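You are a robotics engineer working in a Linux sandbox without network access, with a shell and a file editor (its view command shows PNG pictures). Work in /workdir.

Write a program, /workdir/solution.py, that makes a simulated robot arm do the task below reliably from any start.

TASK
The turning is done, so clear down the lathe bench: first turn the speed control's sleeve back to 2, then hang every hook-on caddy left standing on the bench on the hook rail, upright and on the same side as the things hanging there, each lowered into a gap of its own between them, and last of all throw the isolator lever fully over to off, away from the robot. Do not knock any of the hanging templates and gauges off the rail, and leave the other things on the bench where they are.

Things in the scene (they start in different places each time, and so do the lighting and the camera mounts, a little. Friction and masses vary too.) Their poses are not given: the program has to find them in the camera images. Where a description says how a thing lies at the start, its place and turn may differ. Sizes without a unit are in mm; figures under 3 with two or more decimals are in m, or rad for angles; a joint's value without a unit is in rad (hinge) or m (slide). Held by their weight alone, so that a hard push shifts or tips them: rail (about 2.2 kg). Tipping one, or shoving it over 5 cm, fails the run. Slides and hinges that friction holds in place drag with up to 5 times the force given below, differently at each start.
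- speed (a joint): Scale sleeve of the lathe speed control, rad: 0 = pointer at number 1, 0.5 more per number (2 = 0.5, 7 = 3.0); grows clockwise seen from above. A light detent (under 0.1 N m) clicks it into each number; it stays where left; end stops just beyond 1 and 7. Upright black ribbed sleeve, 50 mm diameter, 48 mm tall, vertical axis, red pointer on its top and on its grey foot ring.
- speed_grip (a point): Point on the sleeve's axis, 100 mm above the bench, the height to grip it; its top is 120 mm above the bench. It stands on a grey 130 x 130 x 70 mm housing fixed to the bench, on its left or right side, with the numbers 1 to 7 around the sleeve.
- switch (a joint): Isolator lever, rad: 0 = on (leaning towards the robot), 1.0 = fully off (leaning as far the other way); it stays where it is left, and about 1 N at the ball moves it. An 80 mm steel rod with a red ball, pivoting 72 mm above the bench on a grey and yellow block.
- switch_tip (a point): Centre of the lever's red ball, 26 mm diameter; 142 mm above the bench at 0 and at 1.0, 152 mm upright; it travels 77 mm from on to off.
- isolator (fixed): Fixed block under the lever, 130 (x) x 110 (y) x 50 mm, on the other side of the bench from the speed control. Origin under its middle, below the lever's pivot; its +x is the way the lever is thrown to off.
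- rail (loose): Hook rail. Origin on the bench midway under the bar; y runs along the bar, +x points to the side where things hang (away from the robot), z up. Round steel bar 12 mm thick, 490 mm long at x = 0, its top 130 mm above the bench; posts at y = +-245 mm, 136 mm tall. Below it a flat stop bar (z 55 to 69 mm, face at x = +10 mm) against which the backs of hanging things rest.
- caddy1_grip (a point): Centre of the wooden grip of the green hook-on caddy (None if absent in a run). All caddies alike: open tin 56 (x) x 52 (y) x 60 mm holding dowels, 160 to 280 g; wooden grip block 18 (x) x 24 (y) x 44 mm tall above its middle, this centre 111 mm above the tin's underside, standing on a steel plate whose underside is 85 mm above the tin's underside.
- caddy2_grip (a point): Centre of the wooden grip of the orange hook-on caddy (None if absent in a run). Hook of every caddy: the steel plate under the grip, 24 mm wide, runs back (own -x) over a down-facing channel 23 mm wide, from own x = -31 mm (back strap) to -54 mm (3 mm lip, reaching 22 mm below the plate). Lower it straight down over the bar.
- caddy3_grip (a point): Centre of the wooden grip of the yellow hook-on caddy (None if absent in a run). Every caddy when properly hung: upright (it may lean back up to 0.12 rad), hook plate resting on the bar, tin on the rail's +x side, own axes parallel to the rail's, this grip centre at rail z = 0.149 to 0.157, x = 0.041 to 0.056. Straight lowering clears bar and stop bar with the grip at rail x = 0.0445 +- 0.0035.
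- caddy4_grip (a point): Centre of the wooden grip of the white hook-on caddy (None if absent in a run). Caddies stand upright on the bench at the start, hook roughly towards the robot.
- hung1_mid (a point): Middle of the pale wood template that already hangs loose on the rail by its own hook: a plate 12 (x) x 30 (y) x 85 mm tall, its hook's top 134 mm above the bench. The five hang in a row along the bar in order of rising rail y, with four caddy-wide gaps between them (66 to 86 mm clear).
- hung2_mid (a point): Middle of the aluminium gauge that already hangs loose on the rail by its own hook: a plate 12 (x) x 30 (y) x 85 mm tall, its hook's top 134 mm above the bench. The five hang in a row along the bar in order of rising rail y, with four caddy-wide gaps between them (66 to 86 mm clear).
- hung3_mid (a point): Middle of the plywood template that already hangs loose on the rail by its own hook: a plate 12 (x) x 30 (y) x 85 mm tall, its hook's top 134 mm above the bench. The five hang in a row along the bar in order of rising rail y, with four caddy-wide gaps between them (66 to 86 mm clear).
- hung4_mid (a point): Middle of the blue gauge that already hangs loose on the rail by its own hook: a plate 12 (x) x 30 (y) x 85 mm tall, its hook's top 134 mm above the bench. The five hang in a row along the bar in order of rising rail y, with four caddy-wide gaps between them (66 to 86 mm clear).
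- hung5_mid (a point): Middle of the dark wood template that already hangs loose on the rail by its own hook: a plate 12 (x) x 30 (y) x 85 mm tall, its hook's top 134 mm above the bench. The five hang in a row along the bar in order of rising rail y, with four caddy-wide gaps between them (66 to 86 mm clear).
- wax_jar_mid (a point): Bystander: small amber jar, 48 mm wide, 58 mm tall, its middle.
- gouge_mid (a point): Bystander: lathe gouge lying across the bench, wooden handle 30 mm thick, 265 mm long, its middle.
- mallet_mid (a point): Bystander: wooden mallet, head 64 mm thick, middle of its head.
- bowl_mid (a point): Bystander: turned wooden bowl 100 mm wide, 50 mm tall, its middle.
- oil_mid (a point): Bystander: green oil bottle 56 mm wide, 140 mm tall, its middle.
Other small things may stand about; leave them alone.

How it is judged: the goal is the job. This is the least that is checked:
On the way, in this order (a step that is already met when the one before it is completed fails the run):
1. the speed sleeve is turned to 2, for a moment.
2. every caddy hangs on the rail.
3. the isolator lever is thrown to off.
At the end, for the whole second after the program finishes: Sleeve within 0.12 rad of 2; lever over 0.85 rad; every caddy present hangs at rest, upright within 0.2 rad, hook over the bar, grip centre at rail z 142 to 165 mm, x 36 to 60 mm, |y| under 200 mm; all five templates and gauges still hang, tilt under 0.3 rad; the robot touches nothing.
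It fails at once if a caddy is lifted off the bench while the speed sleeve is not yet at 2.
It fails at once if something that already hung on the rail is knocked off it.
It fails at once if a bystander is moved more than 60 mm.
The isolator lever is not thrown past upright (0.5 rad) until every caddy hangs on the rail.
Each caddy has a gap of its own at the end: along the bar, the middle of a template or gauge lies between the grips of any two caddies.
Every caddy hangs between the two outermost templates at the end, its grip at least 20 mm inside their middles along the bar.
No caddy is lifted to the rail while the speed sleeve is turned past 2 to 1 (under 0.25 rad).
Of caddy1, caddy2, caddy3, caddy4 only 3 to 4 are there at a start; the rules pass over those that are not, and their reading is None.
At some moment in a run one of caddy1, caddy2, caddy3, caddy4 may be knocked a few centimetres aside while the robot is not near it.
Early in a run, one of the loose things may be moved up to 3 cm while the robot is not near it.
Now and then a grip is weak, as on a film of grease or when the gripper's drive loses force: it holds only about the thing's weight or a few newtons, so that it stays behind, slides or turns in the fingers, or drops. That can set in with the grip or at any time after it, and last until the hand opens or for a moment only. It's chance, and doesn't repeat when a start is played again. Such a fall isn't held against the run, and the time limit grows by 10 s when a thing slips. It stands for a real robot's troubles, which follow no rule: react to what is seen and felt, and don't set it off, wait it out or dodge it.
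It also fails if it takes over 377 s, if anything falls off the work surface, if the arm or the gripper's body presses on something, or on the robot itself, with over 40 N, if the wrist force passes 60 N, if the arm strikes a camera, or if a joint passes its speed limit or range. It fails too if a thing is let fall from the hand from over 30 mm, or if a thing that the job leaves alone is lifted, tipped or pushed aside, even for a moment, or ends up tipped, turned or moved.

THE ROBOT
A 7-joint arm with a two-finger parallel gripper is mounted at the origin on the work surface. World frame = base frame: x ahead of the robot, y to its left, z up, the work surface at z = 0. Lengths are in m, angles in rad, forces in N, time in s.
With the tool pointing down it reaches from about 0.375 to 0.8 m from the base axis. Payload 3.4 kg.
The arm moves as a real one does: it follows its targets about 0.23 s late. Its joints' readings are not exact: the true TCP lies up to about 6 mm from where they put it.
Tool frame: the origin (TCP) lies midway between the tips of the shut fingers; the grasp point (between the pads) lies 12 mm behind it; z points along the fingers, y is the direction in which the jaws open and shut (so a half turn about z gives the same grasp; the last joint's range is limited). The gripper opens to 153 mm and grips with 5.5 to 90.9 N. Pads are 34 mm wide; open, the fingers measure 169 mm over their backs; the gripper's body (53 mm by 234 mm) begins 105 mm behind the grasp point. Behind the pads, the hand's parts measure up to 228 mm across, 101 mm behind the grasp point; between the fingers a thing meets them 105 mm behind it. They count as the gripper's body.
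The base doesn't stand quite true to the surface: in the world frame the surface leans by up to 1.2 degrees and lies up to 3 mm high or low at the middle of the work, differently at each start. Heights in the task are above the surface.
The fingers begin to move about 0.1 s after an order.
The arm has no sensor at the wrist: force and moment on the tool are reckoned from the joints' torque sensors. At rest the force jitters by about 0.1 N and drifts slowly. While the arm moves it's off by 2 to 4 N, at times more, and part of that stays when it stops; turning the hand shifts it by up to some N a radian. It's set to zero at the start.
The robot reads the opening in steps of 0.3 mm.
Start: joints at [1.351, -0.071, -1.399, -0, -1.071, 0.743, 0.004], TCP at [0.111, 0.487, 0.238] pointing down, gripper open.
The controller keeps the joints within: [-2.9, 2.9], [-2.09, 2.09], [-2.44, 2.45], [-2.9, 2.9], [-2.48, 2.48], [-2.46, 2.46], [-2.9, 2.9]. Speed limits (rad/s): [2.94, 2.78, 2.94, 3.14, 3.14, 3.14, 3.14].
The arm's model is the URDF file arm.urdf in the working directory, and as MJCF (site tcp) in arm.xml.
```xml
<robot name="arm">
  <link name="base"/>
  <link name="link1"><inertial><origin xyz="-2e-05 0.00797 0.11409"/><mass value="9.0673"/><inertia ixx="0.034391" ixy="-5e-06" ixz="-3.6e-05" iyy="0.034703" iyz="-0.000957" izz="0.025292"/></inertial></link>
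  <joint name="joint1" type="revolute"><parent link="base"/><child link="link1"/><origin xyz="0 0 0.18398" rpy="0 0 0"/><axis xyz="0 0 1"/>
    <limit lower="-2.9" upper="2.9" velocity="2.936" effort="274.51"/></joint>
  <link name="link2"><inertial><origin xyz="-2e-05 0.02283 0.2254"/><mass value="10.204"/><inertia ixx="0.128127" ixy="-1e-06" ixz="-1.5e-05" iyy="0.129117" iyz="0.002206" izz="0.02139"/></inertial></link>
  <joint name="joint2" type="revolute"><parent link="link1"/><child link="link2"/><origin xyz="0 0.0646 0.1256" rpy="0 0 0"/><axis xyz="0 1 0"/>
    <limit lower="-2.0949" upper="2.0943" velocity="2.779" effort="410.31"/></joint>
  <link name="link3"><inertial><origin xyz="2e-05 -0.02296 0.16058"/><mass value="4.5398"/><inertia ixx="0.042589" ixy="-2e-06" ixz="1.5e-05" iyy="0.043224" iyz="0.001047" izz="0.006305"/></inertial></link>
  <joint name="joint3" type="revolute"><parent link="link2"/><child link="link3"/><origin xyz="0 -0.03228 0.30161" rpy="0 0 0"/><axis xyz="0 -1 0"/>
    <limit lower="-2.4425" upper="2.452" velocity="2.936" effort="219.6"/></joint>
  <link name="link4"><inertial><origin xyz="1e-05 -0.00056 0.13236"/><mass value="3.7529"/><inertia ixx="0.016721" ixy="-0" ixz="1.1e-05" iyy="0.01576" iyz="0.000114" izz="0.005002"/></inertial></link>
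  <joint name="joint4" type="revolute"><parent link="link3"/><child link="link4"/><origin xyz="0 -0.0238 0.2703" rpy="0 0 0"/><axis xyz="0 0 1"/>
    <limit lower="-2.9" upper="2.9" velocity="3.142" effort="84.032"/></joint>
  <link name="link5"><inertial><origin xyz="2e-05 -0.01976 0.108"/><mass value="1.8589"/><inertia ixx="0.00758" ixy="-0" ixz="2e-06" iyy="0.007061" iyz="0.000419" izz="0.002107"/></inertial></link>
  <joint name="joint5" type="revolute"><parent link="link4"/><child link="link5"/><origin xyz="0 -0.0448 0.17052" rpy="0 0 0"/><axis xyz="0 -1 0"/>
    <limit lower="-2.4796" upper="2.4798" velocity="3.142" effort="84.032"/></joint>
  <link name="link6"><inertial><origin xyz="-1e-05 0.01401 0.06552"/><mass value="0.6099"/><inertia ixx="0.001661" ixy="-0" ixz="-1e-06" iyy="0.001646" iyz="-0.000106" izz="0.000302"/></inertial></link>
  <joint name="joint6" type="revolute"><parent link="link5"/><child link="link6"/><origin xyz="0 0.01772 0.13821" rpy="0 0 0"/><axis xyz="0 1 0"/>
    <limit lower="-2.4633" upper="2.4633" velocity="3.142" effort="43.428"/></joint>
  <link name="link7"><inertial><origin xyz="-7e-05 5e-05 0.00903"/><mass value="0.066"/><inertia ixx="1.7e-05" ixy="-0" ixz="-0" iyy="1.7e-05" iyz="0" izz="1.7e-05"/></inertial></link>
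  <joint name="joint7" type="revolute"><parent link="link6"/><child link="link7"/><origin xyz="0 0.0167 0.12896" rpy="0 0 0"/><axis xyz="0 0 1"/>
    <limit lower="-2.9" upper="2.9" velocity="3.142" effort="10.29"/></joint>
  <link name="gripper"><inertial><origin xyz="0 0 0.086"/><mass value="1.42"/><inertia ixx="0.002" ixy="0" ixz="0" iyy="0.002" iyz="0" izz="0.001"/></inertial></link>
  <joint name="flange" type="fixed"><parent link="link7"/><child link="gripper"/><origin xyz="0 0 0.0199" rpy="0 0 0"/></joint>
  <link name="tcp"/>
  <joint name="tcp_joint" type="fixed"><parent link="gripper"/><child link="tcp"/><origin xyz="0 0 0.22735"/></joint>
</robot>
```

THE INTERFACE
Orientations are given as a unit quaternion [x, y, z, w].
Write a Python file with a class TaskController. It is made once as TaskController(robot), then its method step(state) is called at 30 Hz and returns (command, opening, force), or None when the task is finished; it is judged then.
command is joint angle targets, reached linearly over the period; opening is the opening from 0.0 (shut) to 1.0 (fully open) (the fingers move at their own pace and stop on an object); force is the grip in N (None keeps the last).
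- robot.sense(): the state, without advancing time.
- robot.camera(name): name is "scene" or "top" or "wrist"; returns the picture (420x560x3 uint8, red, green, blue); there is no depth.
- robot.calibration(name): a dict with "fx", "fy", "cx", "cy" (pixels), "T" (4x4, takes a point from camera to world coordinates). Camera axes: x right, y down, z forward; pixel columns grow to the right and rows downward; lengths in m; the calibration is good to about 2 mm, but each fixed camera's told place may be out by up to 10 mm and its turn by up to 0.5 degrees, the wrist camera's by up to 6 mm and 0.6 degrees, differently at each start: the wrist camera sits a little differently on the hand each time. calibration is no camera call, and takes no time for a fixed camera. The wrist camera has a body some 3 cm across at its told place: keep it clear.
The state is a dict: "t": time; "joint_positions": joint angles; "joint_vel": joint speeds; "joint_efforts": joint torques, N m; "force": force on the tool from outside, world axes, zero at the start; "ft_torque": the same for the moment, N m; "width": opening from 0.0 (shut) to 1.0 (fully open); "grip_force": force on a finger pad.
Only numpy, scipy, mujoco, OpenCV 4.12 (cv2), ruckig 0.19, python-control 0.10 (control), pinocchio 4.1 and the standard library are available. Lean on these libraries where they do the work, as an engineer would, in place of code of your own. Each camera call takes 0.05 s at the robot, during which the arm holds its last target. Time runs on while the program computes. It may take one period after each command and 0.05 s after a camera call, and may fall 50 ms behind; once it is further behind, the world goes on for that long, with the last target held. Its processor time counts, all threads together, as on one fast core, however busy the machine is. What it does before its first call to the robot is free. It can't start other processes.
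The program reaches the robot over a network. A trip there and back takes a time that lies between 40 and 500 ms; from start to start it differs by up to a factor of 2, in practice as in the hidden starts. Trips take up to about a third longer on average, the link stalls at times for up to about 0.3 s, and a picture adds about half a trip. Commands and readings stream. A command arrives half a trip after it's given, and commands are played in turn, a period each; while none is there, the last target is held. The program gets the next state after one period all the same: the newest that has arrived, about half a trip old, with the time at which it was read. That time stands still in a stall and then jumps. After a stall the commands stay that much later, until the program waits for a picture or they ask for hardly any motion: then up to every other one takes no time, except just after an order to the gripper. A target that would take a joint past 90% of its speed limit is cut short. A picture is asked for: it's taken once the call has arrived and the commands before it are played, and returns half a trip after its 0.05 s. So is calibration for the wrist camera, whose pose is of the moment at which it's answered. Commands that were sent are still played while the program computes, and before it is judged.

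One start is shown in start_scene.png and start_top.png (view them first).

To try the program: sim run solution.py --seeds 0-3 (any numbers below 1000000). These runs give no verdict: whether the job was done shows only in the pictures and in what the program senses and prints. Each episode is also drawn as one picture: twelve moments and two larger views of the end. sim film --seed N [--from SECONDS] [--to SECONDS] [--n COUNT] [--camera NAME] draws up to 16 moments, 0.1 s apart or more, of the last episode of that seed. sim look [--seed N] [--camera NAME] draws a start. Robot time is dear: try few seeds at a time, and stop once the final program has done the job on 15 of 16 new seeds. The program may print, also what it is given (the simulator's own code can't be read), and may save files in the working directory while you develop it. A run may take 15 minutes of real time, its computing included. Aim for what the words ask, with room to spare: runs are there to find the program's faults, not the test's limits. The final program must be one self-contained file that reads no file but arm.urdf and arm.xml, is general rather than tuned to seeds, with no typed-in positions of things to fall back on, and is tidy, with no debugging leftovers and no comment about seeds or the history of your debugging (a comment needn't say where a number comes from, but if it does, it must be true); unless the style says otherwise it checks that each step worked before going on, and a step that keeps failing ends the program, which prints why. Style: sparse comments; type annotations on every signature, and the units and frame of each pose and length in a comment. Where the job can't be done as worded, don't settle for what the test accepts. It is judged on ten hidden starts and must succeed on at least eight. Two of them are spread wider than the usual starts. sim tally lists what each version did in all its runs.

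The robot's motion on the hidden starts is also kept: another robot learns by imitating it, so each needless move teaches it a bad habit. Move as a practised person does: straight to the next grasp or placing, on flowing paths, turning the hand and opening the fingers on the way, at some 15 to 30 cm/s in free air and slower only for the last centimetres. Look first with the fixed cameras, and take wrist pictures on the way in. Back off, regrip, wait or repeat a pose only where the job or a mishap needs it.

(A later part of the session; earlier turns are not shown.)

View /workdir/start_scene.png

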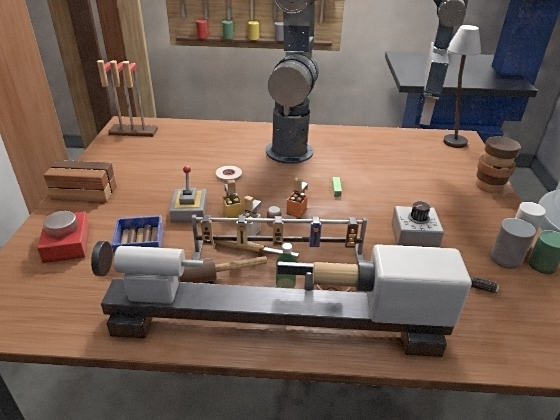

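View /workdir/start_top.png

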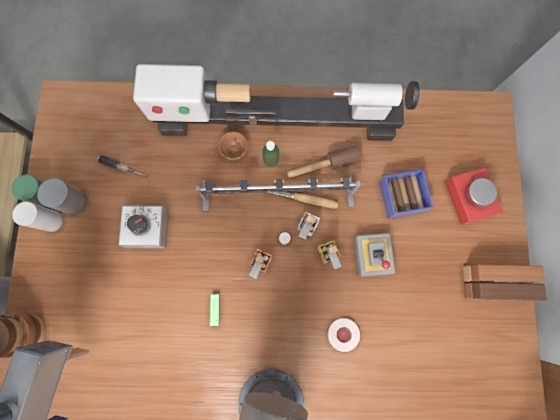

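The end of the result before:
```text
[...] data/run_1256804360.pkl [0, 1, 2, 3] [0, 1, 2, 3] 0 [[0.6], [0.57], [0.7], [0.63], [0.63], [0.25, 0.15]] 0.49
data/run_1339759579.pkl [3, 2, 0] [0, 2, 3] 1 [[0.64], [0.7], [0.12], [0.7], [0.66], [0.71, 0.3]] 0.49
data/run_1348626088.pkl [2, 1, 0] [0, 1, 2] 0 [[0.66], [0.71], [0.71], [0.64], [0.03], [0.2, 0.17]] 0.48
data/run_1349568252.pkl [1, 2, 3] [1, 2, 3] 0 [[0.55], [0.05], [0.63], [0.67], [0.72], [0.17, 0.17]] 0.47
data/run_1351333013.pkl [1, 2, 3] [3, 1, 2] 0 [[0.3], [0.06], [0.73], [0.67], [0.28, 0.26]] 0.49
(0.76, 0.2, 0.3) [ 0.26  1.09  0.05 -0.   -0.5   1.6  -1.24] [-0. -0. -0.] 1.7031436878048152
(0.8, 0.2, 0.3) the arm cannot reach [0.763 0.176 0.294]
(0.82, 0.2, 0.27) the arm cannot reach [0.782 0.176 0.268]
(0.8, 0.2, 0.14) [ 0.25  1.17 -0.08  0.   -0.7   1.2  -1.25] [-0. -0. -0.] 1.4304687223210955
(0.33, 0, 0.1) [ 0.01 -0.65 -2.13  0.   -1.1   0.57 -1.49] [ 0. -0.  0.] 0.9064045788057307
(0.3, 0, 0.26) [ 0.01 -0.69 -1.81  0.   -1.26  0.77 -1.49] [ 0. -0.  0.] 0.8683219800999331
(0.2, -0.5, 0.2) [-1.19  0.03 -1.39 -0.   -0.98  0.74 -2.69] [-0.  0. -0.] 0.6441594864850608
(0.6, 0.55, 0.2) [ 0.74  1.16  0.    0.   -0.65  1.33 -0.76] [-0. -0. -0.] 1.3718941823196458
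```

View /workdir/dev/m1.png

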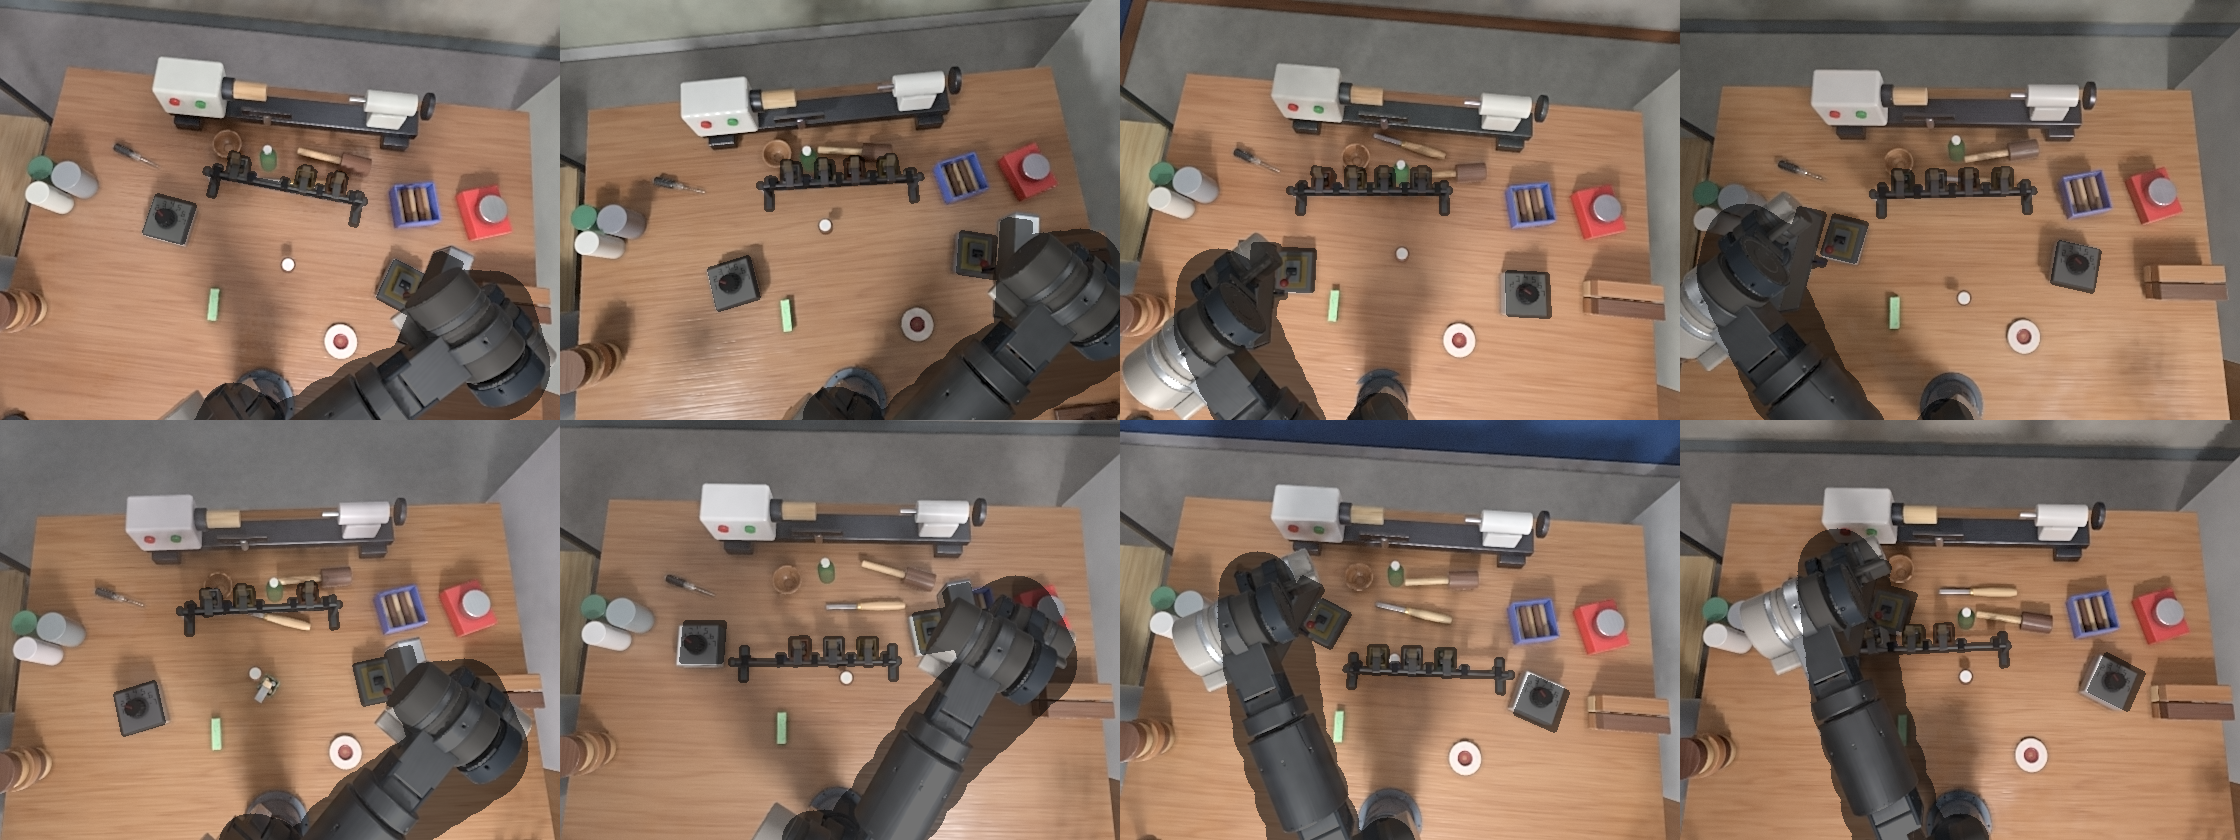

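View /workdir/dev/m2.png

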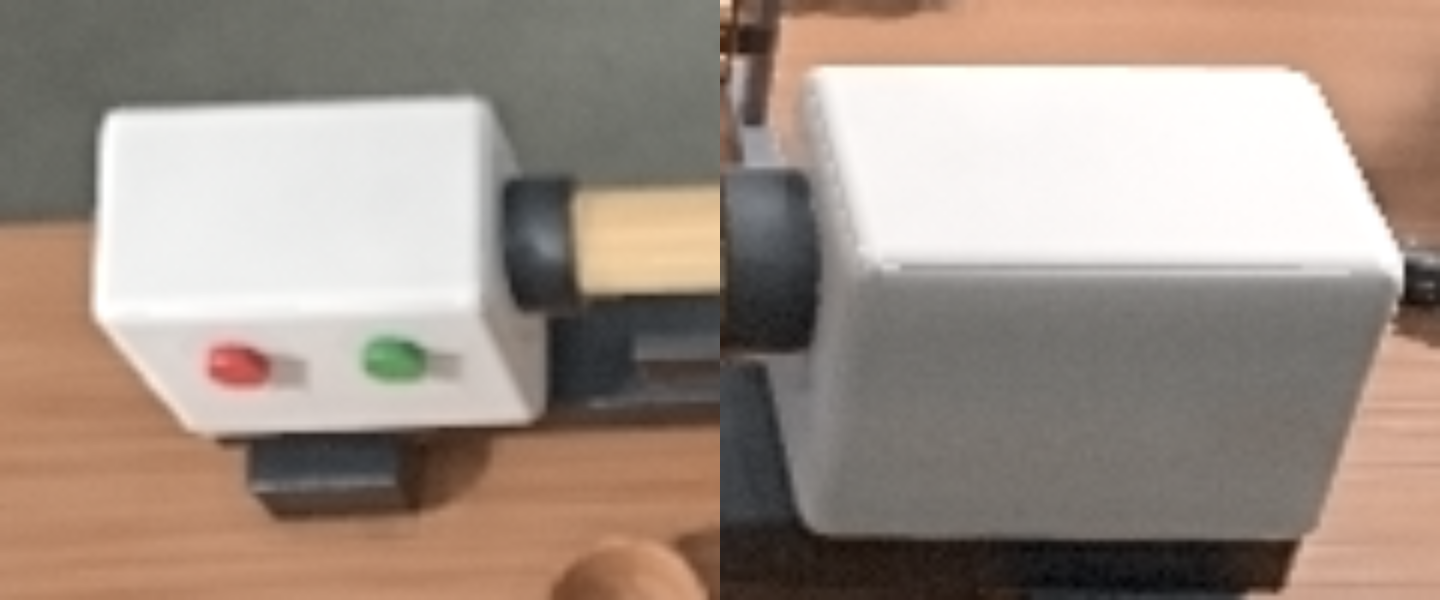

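```bash
cd /workdir && wc -l solution.py && sed -n 1,480p solution.py
```

```bash
cd /workdir && sed -n '481,$p' solution.py
```

```bash
cd /workdir && cat dev/wrap.py dev/ed.py dev/a14.py; sim tally | tail -40
```

```text
1093 solution.py
"""Clear down the lathe bench: speed sleeve to 2, caddies onto the rail, isolator to off.

Poses are 4x4 matrices (own frame to world, m) unless a comment says otherwise. The world frame is
the robot's base frame. A thing's own frame has z up and its origin under its middle, at its underside.
"""
from __future__ import annotations

from collections.abc import Callable, Generator, Sequence
from dataclasses import dataclass
from itertools import permutations, product
from pathlib import Path
from typing import Any

import cv2
import mujoco
import numpy as np
import ruckig
from scipy.spatial.transform import Rotation

Array = np.ndarray
Steps = Generator[None, None, Any]  # yields once per control period
MM = 1e-3  # m


class Failure(Exception):
    """A step that cannot be completed."""


def pose_of(position: Sequence[float], yaw: float = 0.0, pitch: float = 0.0) -> Array:
    """Pose from a position (m), a turn about z and then one about its own y (rad)."""
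    pose = np.eye(4)
    pose[:3, :3] = Rotation.from_euler("ZY", [yaw, pitch]).as_matrix()
    pose[:3, 3] = position
    return pose


def nudge(twist: Array) -> Array:
    """Relative pose from six numbers: a shift (m) and a rotation vector (rad)."""
    pose = np.eye(4)
    pose[:3, :3] = cv2.Rodrigues(np.asarray(twist[3:], float))[0]
    pose[:3, 3] = twist[:3]
    return pose


def apply(pose: Array, points: Sequence) -> Array:
    """Points (m) taken from the pose's own frame to its parent frame."""
    return np.asarray(points, float) @ pose[:3, :3].T + pose[:3, 3]


def yaw_of(pose: Array) -> float:
    return float(np.arctan2(pose[1, 0], pose[0, 0]))


def wrap(angle: float) -> float:
    return (angle + np.pi) % (2 * np.pi) - np.pi


def ramp(value: Array, low: float, high: float) -> Array:
    return np.clip((value - low) / (high - low), 0.0, 1.0)


def apart(a: Array, b: Array) -> float:
    """Level distance (m) between two poses."""
    return float(np.linalg.norm(a[:2, 3] - b[:2, 3]))


# ---------------------------------------------------------------- models of the things


class Shape:
    """Edge model: boxes (x0, x1, y0, y1, z0, z1) and lines (two ends), all in mm, own frame."""

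    def __init__(self, boxes: Sequence = (), lines: Sequence = (), spacing: float = 3.0) -> None:
        self.boxes = np.array(boxes, float).reshape(-1, 3, 2) * MM  # m, own frame
        ends = [np.array(line, float) * MM for line in lines]
        for box, axis in product(self.boxes, range(3)):
            for u, v in product(np.unique(box[(axis + 1) % 3]), np.unique(box[(axis + 2) % 3])):
                ends.append(np.roll([[box[axis, 0], u, v], [box[axis, 1], u, v]], axis, axis=1))
        points, tangents = [], []
        for a, b in ends:
            length = np.linalg.norm(b - a)
            count = int(length / (spacing * MM))
            if count > 1:
                points.append(a + np.outer(np.arange(count) + 0.5, b - a) / count)
                tangents.append(np.tile((b - a) / length, (count, 1)))
        self.points, self.tangents = np.vstack(points), np.vstack(tangents)  # m, own frame

    def unhidden(self, eye: Array) -> Array:
        """Which edge points the shape's own boxes leave in sight of eye (m, own frame)."""
        inner = self.boxes + np.array([1e-4, -1e-4])
        inner = inner[(inner[..., 1] > inner[..., 0]).all(1)]
        ray = (eye - self.points + 1e-9)[:, None, :, None]
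        hits = (inner - self.points[:, None, :, None]) / ray
        return ~(hits.max(3).min(2) > np.maximum(hits.min(3).max(2), 0)).any(1)


def outline(x: float, y: float, z: float) -> list:
    """Sides of a level rectangle with half sizes x and y at height z (mm, own frame)."""
    corners = [(x, y, z), (-x, y, z), (-x, -y, z), (x, -y, z)]
    return list(zip(corners, corners[1:] + corners[:1]))


def circle(radius: float, z: float) -> list:
    """Sides of a near circle at height z (mm, own frame)."""
    corners = [(radius * np.cos(a), radius * np.sin(a), z) for a in np.linspace(0, 2 * np.pi, 17)]
    return list(zip(corners, corners[1:]))


def hook_box(y: float) -> tuple:
    """Top of a template's hook at y (m, rail frame), as a box (mm, rail frame)."""
    return (-9.2, 21, y / MM - 10, y / MM + 10, 134, 134)


def rail_shape(hooks: Sequence[float]) -> Shape:
    """The rail's bar, post tops and feet, with template hooks at the given y (m, rail frame)."""
    boxes = [(-6, 6, -240, 240, 124, 124)] + [hook_box(y) for y in hooks]
    for y in (-245, 245):
        boxes += [(-7, 7, y - 5, y + 5, 136, 136), (-47, 63, y - 10, y + 10, 10, 10)]
    return Shape(boxes)


def rail_outline(hooks: Array) -> Shape:
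    """The rail's outline from above its hanging side, with hooks at the given y (m, rail frame)."""
    ys = hooks / MM
    lines = [[(x, a + 22, z), (x, b - 22, z)] for a, b in zip(ys, ys[1:]) for x, z in ((-5.5, 124), (10, 55))]
    return Shape([hook_box(y) for y in hooks], lines, spacing=2.0)


def hand_shape(width: float) -> Shape:
    """Fingers, their slides and the gripper's body (tool frame) at an opening of width (m)."""
    half = width / 2 / MM
    boxes = [(-24, 27, -120, 120, -150, -116)]
    for side in (1, -1):
        boxes += [(-17, 17, *sorted((side * half, side * (half + 7))), -60, 0),
                  (-17, 17, *sorted((side * half, side * (half + 12))), -115, -60),
                  (-19, 19, *sorted((side * half, side * (half + 48))), -120, -105)]
    return Shape(boxes, spacing=20.0)


def pad_lines(width: float) -> Array:
    """Outline of the two blue pads as the wrist camera sees it (mm, tool frame) at width (m)."""
    lines = []
    for side in (1, -1):
        face, back = side * (width / 2 / MM + 0.2), side * (width / 2 / MM + 2.5)
        lines += [[(-13, face, -3), (13, face, -3)], [(15.8, face, -5), (15.8, face, -47)],
                  [(-15.8, back, -5), (-15.8, back, -52)]]
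    return np.array(lines)


CADDY = Shape([(-28, 28, -26, 26, 0, 59.9), (-57, 12, -12, 12, 85, 89), (-9, 9, -12, 12, 89, 133)],
              outline(25, 23, 60), spacing=2.0)
HOUSING = Shape([], outline(63, 63, 70.5))
HOUSING_TOP = Shape([(-63, 63, -63, 63, 70, 70)])
ISOLATOR = Shape([], outline(50, 40, 51) + outline(64, 54, 50))
ISOLATOR_TOP = Shape([(-63, 63, -53, 53, 50, 50)])

# A cue: a colour layer, its weight, and the height and rectangles (x0, x1, y0, y1) that show it (mm, own frame).
Cue = tuple[str, float, float, list]


def ring(x: float, y: float, band: float) -> list:
    """Rectangles (mm) that form a band just inside the half sizes x and y."""
    return [(-x, x, y - band, y), (-x, x, -y, band - y), (x - band, x, -y, y), (-x, band - x, -y, y)]


CADDY_CUES = [("steel", 2, 89, [(-55, -24, -10, 10)]), ("wood", 1, 133, [(-7, 7, -10, 10)]),
              ("hued", 1, 89, [(-66, -42, 16, 22), (-66, -42, -22, -16), (-68, -62, -16, 16)]),
              ("busy", 0.5, 60, [(-26, 26, -25, -14)]), ("busy", 0.5, 60, [(-26, 26, 14, 25)])]
HOUSING_CUES = [("steel", 3, 70, ring(62, 62, 22)), ("hued", 2, 70, ring(76, 76, 8)),
                ("dull", 2, 120, [(-20, 20, -20, 20)]), ("dull", 2, 75, [(-24, 24, -24, 24)]),
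                ("grey", 1, 120, [(-16, 16, -16, 16)]), ("white", 1, 70, ring(62, 62, 22))]
ISOLATOR_CUES = [("yellow", 1, 51, ring(48, 38, 9)), ("grey", 1, 50, ring(63, 53, 10)),
                 ("grey", 1, 65, [(-25, 25, -18, 18)])]
RAIL_CUES = [("grey", 2, 124, [(-5, 5, -245, 245)]), ("hued", 1, 124, [(-42, -30, -215, 215)]),
             ("hued", 1, 124, [(26, 38, -215, 215)]),
             ("grey", 1, 10, [(-45, 60, 238, 252)]), ("grey", 1, 10, [(-45, 60, -252, -238)])]
BAR_CUES = [("grey", 2, 124, [(-5, 7, -150, 150)]), ("hued", 1, 124, [(-13, -8, -150, 150)]),
            ("hued", 0.5, 124, [(17, 22, -150, 150)])]

# Round things that can stand where a caddy should hang: radius (m), least score, edges and cues of the top.
CROWDERS = {
    "oil bottle": (0.028, 0.5, Shape([], circle(14.8, 140), 2.0),
                   [("steel", 1, 140, [(-9, 9, -9, 9)]), ("green", 1, 60, ring(22, 22, 10))]),
    "wax jar": (0.024, 0.8, Shape([], circle(20, 58), 2.0),
                [("steel", 2, 58, [(-13, 13, -13, 13)]), ("hued", 1, 58, ring(28, 28, 5))])}


# ---------------------------------------------------------------- vision


class View:
    """One picture and the pose of the camera that took it."""

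    def __init__(self, image: Array, calibration: dict, pose: Array) -> None:
        self.pose = pose
        self.focal = np.array([calibration["fx"], calibration["fy"]])  # pixels
        self.centre = np.array([calibration["cx"], calibration["cy"]])  # pixels
        self.free = np.ones(image.shape[:2], np.float32)
        red, green, blue = cv2.split(image.astype(np.float32) + 8)
        top = np.maximum(np.maximum(red, green), blue)
        chroma = 1 - np.minimum(np.minimum(red, green), blue) / top
        bench = np.s_[80:320:4, 80:480:4]
        level = float(np.median(green[bench]))
        nearby = cv2.medianBlur(cv2.resize(image[..., 1], None, fx=0.25, fy=0.25), 21)
        bright = green / (cv2.resize(nearby, green.shape[::-1]).astype(np.float32) + 8)
        hued = ramp(chroma / float(np.median(chroma[bench])), 0.25, 0.65)
        white = (1 - hued) * ramp(green / level, 0.9, 1.3)
        hue = (green - blue) / np.maximum(red - blue, 10)
        hue -= np.median(hue[bench])
        warm = ramp((red - blue) / top, 0.12, 0.22)
        shade = np.log(green)
        busy = cv2.morphologyEx(shade, cv2.MORPH_GRADIENT, np.ones((3, 3), np.uint8))
        self.layers = {
            "hued": hued, "grey": 1 - hued, "white": white, "dull": 1 - white,
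            "steel": (1 - hued) * ramp(bright, 0.5, 0.85),
            "wood": warm * ramp(hue, -0.06, 0.08) * ramp(bright, 0.8, 1.15),
            "yellow": warm * ramp(hue, 0.12, 0.25),
            "busy": ramp(busy, 0.15, 0.4),
            "red": ramp((red - 2 * green + blue) / top, 0.15, 0.3) * ramp(red / blue, 1.1, 1.3),
            "green": ramp((green - np.maximum(red, blue)) / green, -0.05, 0.1),
            "blue": 1 - ramp(red - blue, 0, 45), "shade": shade}
        self.colour = cv2.GaussianBlur(cv2.merge([(red + green + blue) / 3, red - blue, red - green]),
                                       (0, 0), 0.7) / level

    def project(self, points: Array) -> Array:
        """Pixels of points (m, world)."""
        local = (points - self.pose[:3, 3]) @ self.pose[:3, :3]
        return local[..., :2] / np.maximum(local[..., 2:], 0.01) * self.focal + self.centre

    def hide(self, shape: Shape, pose: Array) -> None:
        """Ignore the pixels that a shape at pose covers."""
        for box in shape.boxes:
            corners = self.project(apply(pose, list(product(*box))))
            hull = cv2.convexHull(corners.round().astype(np.int32))
            cv2.fillConvexPoly(self.free, hull, 0)
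            cv2.polylines(self.free, [hull], True, 0, 3)

    def hide_rods(self, joints: Array, radius: float) -> None:
        """Ignore the pixels covered by rods of a radius (m) between successive points (m, world)."""
        centres = np.vstack([np.linspace(a, b, 6) for a, b in zip(joints, joints[1:])])
        depths = (centres - self.pose[:3, 3]) @ self.pose[:3, 2]
        for pixel, depth in zip(self.project(centres), depths):
            cv2.circle(self.free, pixel.astype(int), int(radius * self.focal[0] / depth), 0, -1)

    def shows(self, points: Array) -> Array:
        """Which points (m, world) fall on pixels that are not ignored."""
        return cv2.remap(self.free, self.project(points)[None].astype(np.float32), None, cv2.INTER_LINEAR)[0] > 0.99

    def plan(self, layer: Array, frame: Array, xs: Array, ys: Array, z: float) -> Array:
        """A layer resampled on the grid xs by ys at height z (m, in frame); zero outside the picture."""
        grid = np.stack([*np.meshgrid(xs, ys, indexing="ij"), np.full((len(xs), len(ys)), z)], -1)
        return cv2.remap(layer, self.project(apply(frame, grid)).astype(np.float32), None, cv2.INTER_LINEAR)

    def search(self, cues: Sequence[Cue], frame: Array, reach: Sequence[float], yaws: Array, cell: float,
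               count: int = 1, pull: float = 0.0) -> list[tuple[Array, float]]:
        """Best poses and scores (0 to 1) for the cues within reach (m, x and y) of frame.

        yaws (rad) are relative to frame, cell (m) is the grid step, and pull is the share of its
        score that a pose loses at the edge of the reach.
        """
        corners = [np.array([[(a, c), (b, c), (b, d), (a, d)] for a, b, c, d in rects]) * MM / cell
                   for *_, rects in cues]
        turns = [pose_of((0, 0, 0), yaw)[:2, :2] for yaw in yaws]
        margins = [np.max([abs(c @ turn.T).max((0, 1)) for turn in turns], 0).astype(int) + 1 for c in corners]
        half = (np.array(reach) / cell).astype(int)
        scores = np.ones((len(yaws), *(2 * half + 1)), np.float32)
        for (name, weight, z, _), quads, margin in zip(cues, corners, margins):
            xs, ys = (np.arange(-n, n + 1) * cell for n in half + margin)
            free = self.plan(self.free, frame, xs, ys, z * MM)
            shown = self.plan(self.layers[name], frame, xs, ys, z * MM) * free
            for score, turn in zip(scores, turns):
                mask = np.zeros(2 * margin + 1, np.uint8)
                for quad in quads:
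                    cv2.fillConvexPoly(mask, (((quad @ turn.T + margin)[:, ::-1]) * 16).astype(np.int32), 1, shift=4)
                kernel = mask.astype(np.float32) / float(mask.sum())
                seen = 1.0 if free.min() > 0.5 else cv2.matchTemplate(free, kernel, cv2.TM_CCORR)
                share = np.maximum(cv2.matchTemplate(shown, kernel, cv2.TM_CCORR), 0) / (0.8 * seen + 0.2)
                score *= (share + 0.01) ** weight
        x, y = np.meshgrid(*(np.arange(-n, n + 1) * cell for n in half), indexing="ij")
        best = scores.max(0) ** (1 / sum(cue[1] for cue in cues)) * (1 - pull * ((x / reach[0]) ** 2 + (y / reach[1]) ** 2))
        found = []
        for _ in range(count):
            at = np.unravel_index(best.argmax(), best.shape)
            found.append((frame @ pose_of((x[at], y[at], 0), yaws[scores[:, at[0], at[1]].argmax()]), float(best[at])))
            best[np.hypot(x - x[at], y - y[at]) < 0.05] = 0
        return found

    def find(self, shape: Shape, cues: Sequence[Cue], frame: Array, reach: Sequence[float], yaws: Array,
             cell: float, spread: Sequence[float], count: int = 1, pull: float = 0.0) -> list[tuple[Array, float]]:
        """Search by colour, then fit by edges; poses with the product of both scores, best first."""
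        found = []
        for pose, score in self.search(cues, frame, reach, yaws, cell, count, pull):
            scale = self.focal[0] / np.linalg.norm(pose[:3, 3] - self.pose[:3, 3])  # pixels per m
            pose, support = self.fit(shape, pose, spread, (6, 4, 3, 2, 2) if scale > 500 else (3, 2, 1))
            found.append((pose, score * support))
        return sorted(found, key=lambda item: -item[1])

    def fit(self, shape: Shape, pose: Array, spread: Sequence[float], radii: Sequence[int] = (4, 3, 2, 2),
            colour: Array | None = None) -> tuple[Array, float]:
        """Move pose until the shape's edges lie on the picture's; also the share of edges that do.

        spread is the uncertainty of pose (m and rad, own axes); radii are search distances (pixels).
        """
        colour = self.colour if colour is None else colour
        seen = self.shows(apply(pose, shape.points)) & shape.unhidden(apply(np.linalg.inv(pose), self.pose[:3, 3]))
        if seen.sum() < 12:
            return pose, 0.0
        points, tangents, rows = shape.points[seen], shape.tangents[seen], np.arange(seen.sum())
        spread, twist = np.maximum(spread, 1e-9), np.zeros(6)
        for radius in radii:
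            now = pose @ nudge(twist)
            pixels = self.project(apply(now, points))
            along = self.project(apply(now, points + MM * tangents)) - pixels
            length = np.linalg.norm(along, axis=1) + 1e-9
            normal = along[:, ::-1] * [1, -1] / length[:, None]
            offsets = np.arange(-radius - 1, radius + 1.1, 0.5)
            across = (pixels[:, None] + offsets[:, None] * normal[:, None]).astype(np.float32)
            strip = np.atleast_3d(cv2.remap(colour, across, None, cv2.INTER_CUBIC, borderMode=cv2.BORDER_REPLICATE))
            edge = np.linalg.norm(strip[:, 2:] - strip[:, :-2], axis=2)
            peaks = (edge[:, 1:-1] >= edge[:, :-2]) & (edge[:, 1:-1] >= edge[:, 2:])
            best = (peaks * np.sqrt(edge[:, 1:-1]) * np.exp(-(offsets[2:-2] / radius) ** 2)).argmax(1)
            before, top, after = (edge[rows, best + k] for k in range(3))
            miss = offsets[best + 2] + 0.25 * np.clip((after - before) / (2 * top - before - after + 1e-6), -1, 1)
            strength = peaks[rows, best] * ramp(top, 0.03, 0.12)
            share = np.minimum(length / length.max(), 1) ** 2
            jacobian = np.stack([((self.project(apply(pose @ nudge(twist + 1e-5 * axis), points)) - pixels)
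                                  * normal).sum(1) / 1e-5 for axis in np.eye(6)], 1) * spread
            step = np.zeros(6)
            for _ in range(3):
                weight = share * strength / (1 + ((miss - jacobian @ step) / (0.3 * radius)) ** 2)
                step = np.linalg.solve(jacobian.T * weight @ jacobian + np.eye(6),
                                       jacobian.T * weight @ miss - twist / spread)
            twist = twist + step * spread
        return pose @ nudge(twist), float(np.average(strength * (abs(miss - jacobian @ step) < 1), weights=share))


# Uncertainties of a pose before an edge fit: shifts (m) and turns (rad) about its own axes.
ON_BENCH = (0.005, 0.005, 0, 0, 0, 0.1)
CLOSE_UP = (0.005, 0.005, 0.004, 0.008, 0.008, 0.1)
IN_HAND = (0.001, 0.003, 0.004, 0.04, 0.005, 0.01)
WORK_AREA = pose_of((0.5, 0, 0))  # centre of the area that the top camera searches
WORK_REACH = (0.35, 0.65)  # m, its half sizes in x and y
SURE = 0.42  # least score that counts as a caddy in the top picture
GLIMPSE = 0.3  # least score that counts as a sighting of a thing known to be there


def wrist_mount(image: Array, calibration: dict, told: Array, width: float) -> Array:
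    """The wrist camera's pose in the tool frame: told, corrected by where it sees the pads at width (m)."""
    view = View(image, calibration, np.eye(4))
    pads = Shape(lines=apply(np.linalg.inv(told), pad_lines(width) * MM) / MM, spacing=1.5)
    spread = (0.003, 0.003, 0.003, 0.005, 0.005, 0.005)
    error, _ = view.fit(pads, np.eye(4), spread, (12, 8, 5, 3), cv2.GaussianBlur(view.layers["blue"], (0, 0), 1.0))
    error, support = view.fit(pads, error, spread, (3, 2, 2))
    if support < 0.5:
        raise Failure("the wrist camera does not see the finger pads")
    return told @ np.linalg.inv(error)


def hook_evidence(view: View, rail: Array, ys: Array) -> Array:
    """How much each of ys (m, rail y, 1 mm apart) looks like the middle of a hook: dull grey across the bar."""
    across = np.arange(-8, 21) * MM
    seen = view.plan(view.free, rail, across, ys, 0.134).mean(0) > 0.9
    grey = view.plan(view.layers["grey"], rail, across, ys, 0.134)
    shine = view.plan(view.layers["shade"], rail, across[3:14], ys, 0.134).max(0)
    bar = seen & (grey[3:14].mean(0) > 0.5)
    if bar.sum() < 40:
        raise Failure("the rail's bar cannot be seen")
    lid = grey.mean(0) * (0.3 + ramp(np.percentile(shine[bar], 65) - shine, 0.0, 0.4))
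    return np.convolve(seen * (lid - 0.6), np.r_[np.full(8, -0.5), np.ones(21), np.full(8, -0.5)], "same")


def find_hooks(view: View, rail: Array) -> Array:
    """Places of the five templates along the bar (m, rail y), from a picture of the whole rail."""
    ys = np.arange(-238, 239) * MM
    evidence = hook_evidence(view, rail, ys)
    chains = [(value, [i]) for i, value in enumerate(evidence)]
    for _ in range(4):  # neighbours hang 96 to 116 mm apart
        ends = [max(chains[max(i - 120, 0):max(i - 92, 0)], default=(-np.inf, [])) for i in range(len(ys))]
        chains = [(total + evidence[i], chain + [i]) for i, (total, chain) in enumerate(ends)]
    return ys[max(chains)[1]]


def refit_rail(view: View, rail: Array, hooks: Array, bench: Bench) -> tuple[Array, Array] | None:
    """The rail's pose and its hooks (m, rail y) from a wrist picture taken above the hanging side."""
    y = np.clip((np.linalg.inv(rail) @ view.pose)[1, 3], -0.1, 0.1)  # m, middle of the stretch in sight
    pose, _ = view.search(BAR_CUES, bench.under(rail @ pose_of((0, y, 0))), (0.045, 0.002),
                          np.arange(-0.15, 0.16, 0.0125), 0.0015, pull=0.03)[0]
    ys, hooks = np.arange(-420, 421) * MM, hooks - y
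    evidence = hook_evidence(view, pose, ys)
    shifts = np.arange(-48, 49) * MM
    shift = shifts[np.argmax([np.interp(hooks + shift, ys, evidence).clip(0).sum() for shift in shifts])]
    pose, ys = pose @ pose_of((0, shift, 0)), ys - shift
    greyness = cv2.GaussianBlur(view.layers["grey"], (0, 0), 1.0)
    pose, _ = view.fit(rail_outline(hooks), pose, (0.003, 0, 0, 0, 0, 0.02), (4, 3), greyness)
    seen = np.zeros(len(hooks), bool)
    for i, guess in enumerate(hooks):
        near = abs(ys - guess) < 0.012
        middle = ys[near][evidence[near].argmax()]
        lid, support = view.fit(Shape([hook_box(middle)], spacing=1.5), pose, (0.001, 0.003, 0, 0, 0, 0), (3, 2, 2))
        if evidence[near].max() > 5 and support > 0.5:
            hooks[i], seen[i] = middle + (np.linalg.inv(pose) @ lid)[1, 3], True
    pose, support = view.fit(rail_outline(hooks), pose, (0.002, 0.002, 0.002, 0.004, 0.008, 0.02), (3, 2, 2))
    return (pose @ pose_of((0, -y, 0)), hooks + y) if seen.any() and support > 0.45 else None


def find_crowders(view: View, rail: Array) -> dict[str, Array]:
    """Centres (m, rail x and y) of the round things seen standing on the rail's hanging side."""
    found = {}
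    for name, (_, least, shape, cues) in CROWDERS.items():
        pose, score = view.find(shape, cues, rail @ pose_of((0.08, 0, 0)), (0.08, 0.24), np.zeros(1), 0.002,
                                (0.005, 0.005, 0, 0, 0, 0), 2)[0]
        if score > least:
            found[name] = (np.linalg.inv(rail) @ pose)[:2, 3]
    return found


def find_caddies(view: View, yaws: Array) -> list[Array]:
    """Poses of the upright caddies in a top picture, turned by one of yaws (rad, world)."""
    found = view.find(CADDY, CADDY_CUES, WORK_AREA, WORK_REACH, yaws, 0.003, ON_BENCH, 8)
    return [pose for pose, score in found if score > SURE][:4]


def face_numbers(view: View, housing: Array) -> Array:
    """The square housing's pose, turned so that its +x points at the number 4."""
    ink = -cv2.morphologyEx(view.layers["shade"], cv2.MORPH_BLACKHAT, np.ones((5, 5), np.uint8)) * view.free
    turns = [housing @ pose_of((0, 0, 0), k * np.pi / 2) for k in range(4)]
    marks = [-view.plan(ink, turn, np.arange(42, 58) * MM, np.arange(-36, 37) * MM, 0.0705).mean() for turn in turns]
    return turns[int(np.argmax([marks[k] - marks[k - 2] for k in range(4)]))]


def read_speed(view: View, housing: Array) -> float | None:
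    """The sleeve's setting (rad, 0 at the number 1) from the red pointer on its top."""
    xs = np.arange(-28, 29) * MM
    grid = np.stack(np.meshgrid(xs, xs, indexing="ij"), -1)
    red = view.plan(view.layers["red"], housing, xs, xs, 0.121)
    weights = (red * (np.linalg.norm(grid, axis=-1) < 0.026)).ravel()
    if weights.sum() < 15:
        return None
    middle = np.average(grid.reshape(-1, 2), 0, weights)
    axis = np.linalg.eigh(np.cov(grid.reshape(-1, 2).T, aweights=weights))[1][:, 1]
    axis *= np.sign(axis @ middle)
    return 1.5 - float(np.arctan2(axis[1], axis[0]))


def ball_place(angle: float) -> Array:
    """Centre of the lever's ball (m, isolator frame) at a lever angle (rad)."""
    return np.array([0.08 * np.sin(angle - 0.5), 0, 0.072 + 0.08 * np.cos(angle - 0.5)])


def read_lever(view: View, isolator: Array) -> float | None:
    """The lever's angle (rad, 0 on, 1 off) from the place of its red ball."""
    angles = np.arange(-0.2, 1.2, 0.01)
    size = 0.026 * view.focal[0] / np.linalg.norm(apply(isolator, ball_place(0.5)) - view.pose[:3, 3])  # pixels
    red = cv2.GaussianBlur(view.layers["red"] * view.free, (0, 0), size / 3)
    pixels = view.project(apply(isolator, [ball_place(angle) for angle in angles]))
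    shown = cv2.remap(red, pixels[None].astype(np.float32), None, cv2.INTER_LINEAR)[0]
    return float(angles[shown.argmax()]) if shown.max() > 0.25 else None


class Bench:
    """Height of the bench as the arm's own readings place it, learnt from the things seen close up."""

    def __init__(self) -> None:
        self.rows = np.diag([1 / 0.004, 1 / 0.012, 1 / 0.012, 0.0])[:3]  # prior: height (m) and two slopes

    def note(self, pose: Array, error: float) -> None:
        """Add a thing standing on the bench, its height known to within error (m)."""
        x, y, z = pose[:3, 3] - WORK_AREA[:3, 3]
        self.rows = np.vstack([self.rows, np.array([1, x, y, z]) / error])

    def under(self, pose: Array) -> Array:
        """pose, set level at the bench's height."""
        x, y, _ = pose[:3, 3] - WORK_AREA[:3, 3]
        plane = np.linalg.lstsq(self.rows[:, :3], self.rows[:, 3], rcond=None)[0]
        return pose_of((*pose[:2, 3], plane @ [1, x, y]), yaw_of(pose))


# ---------------------------------------------------------------- motion

PERIOD = 1 / 30  # s
```

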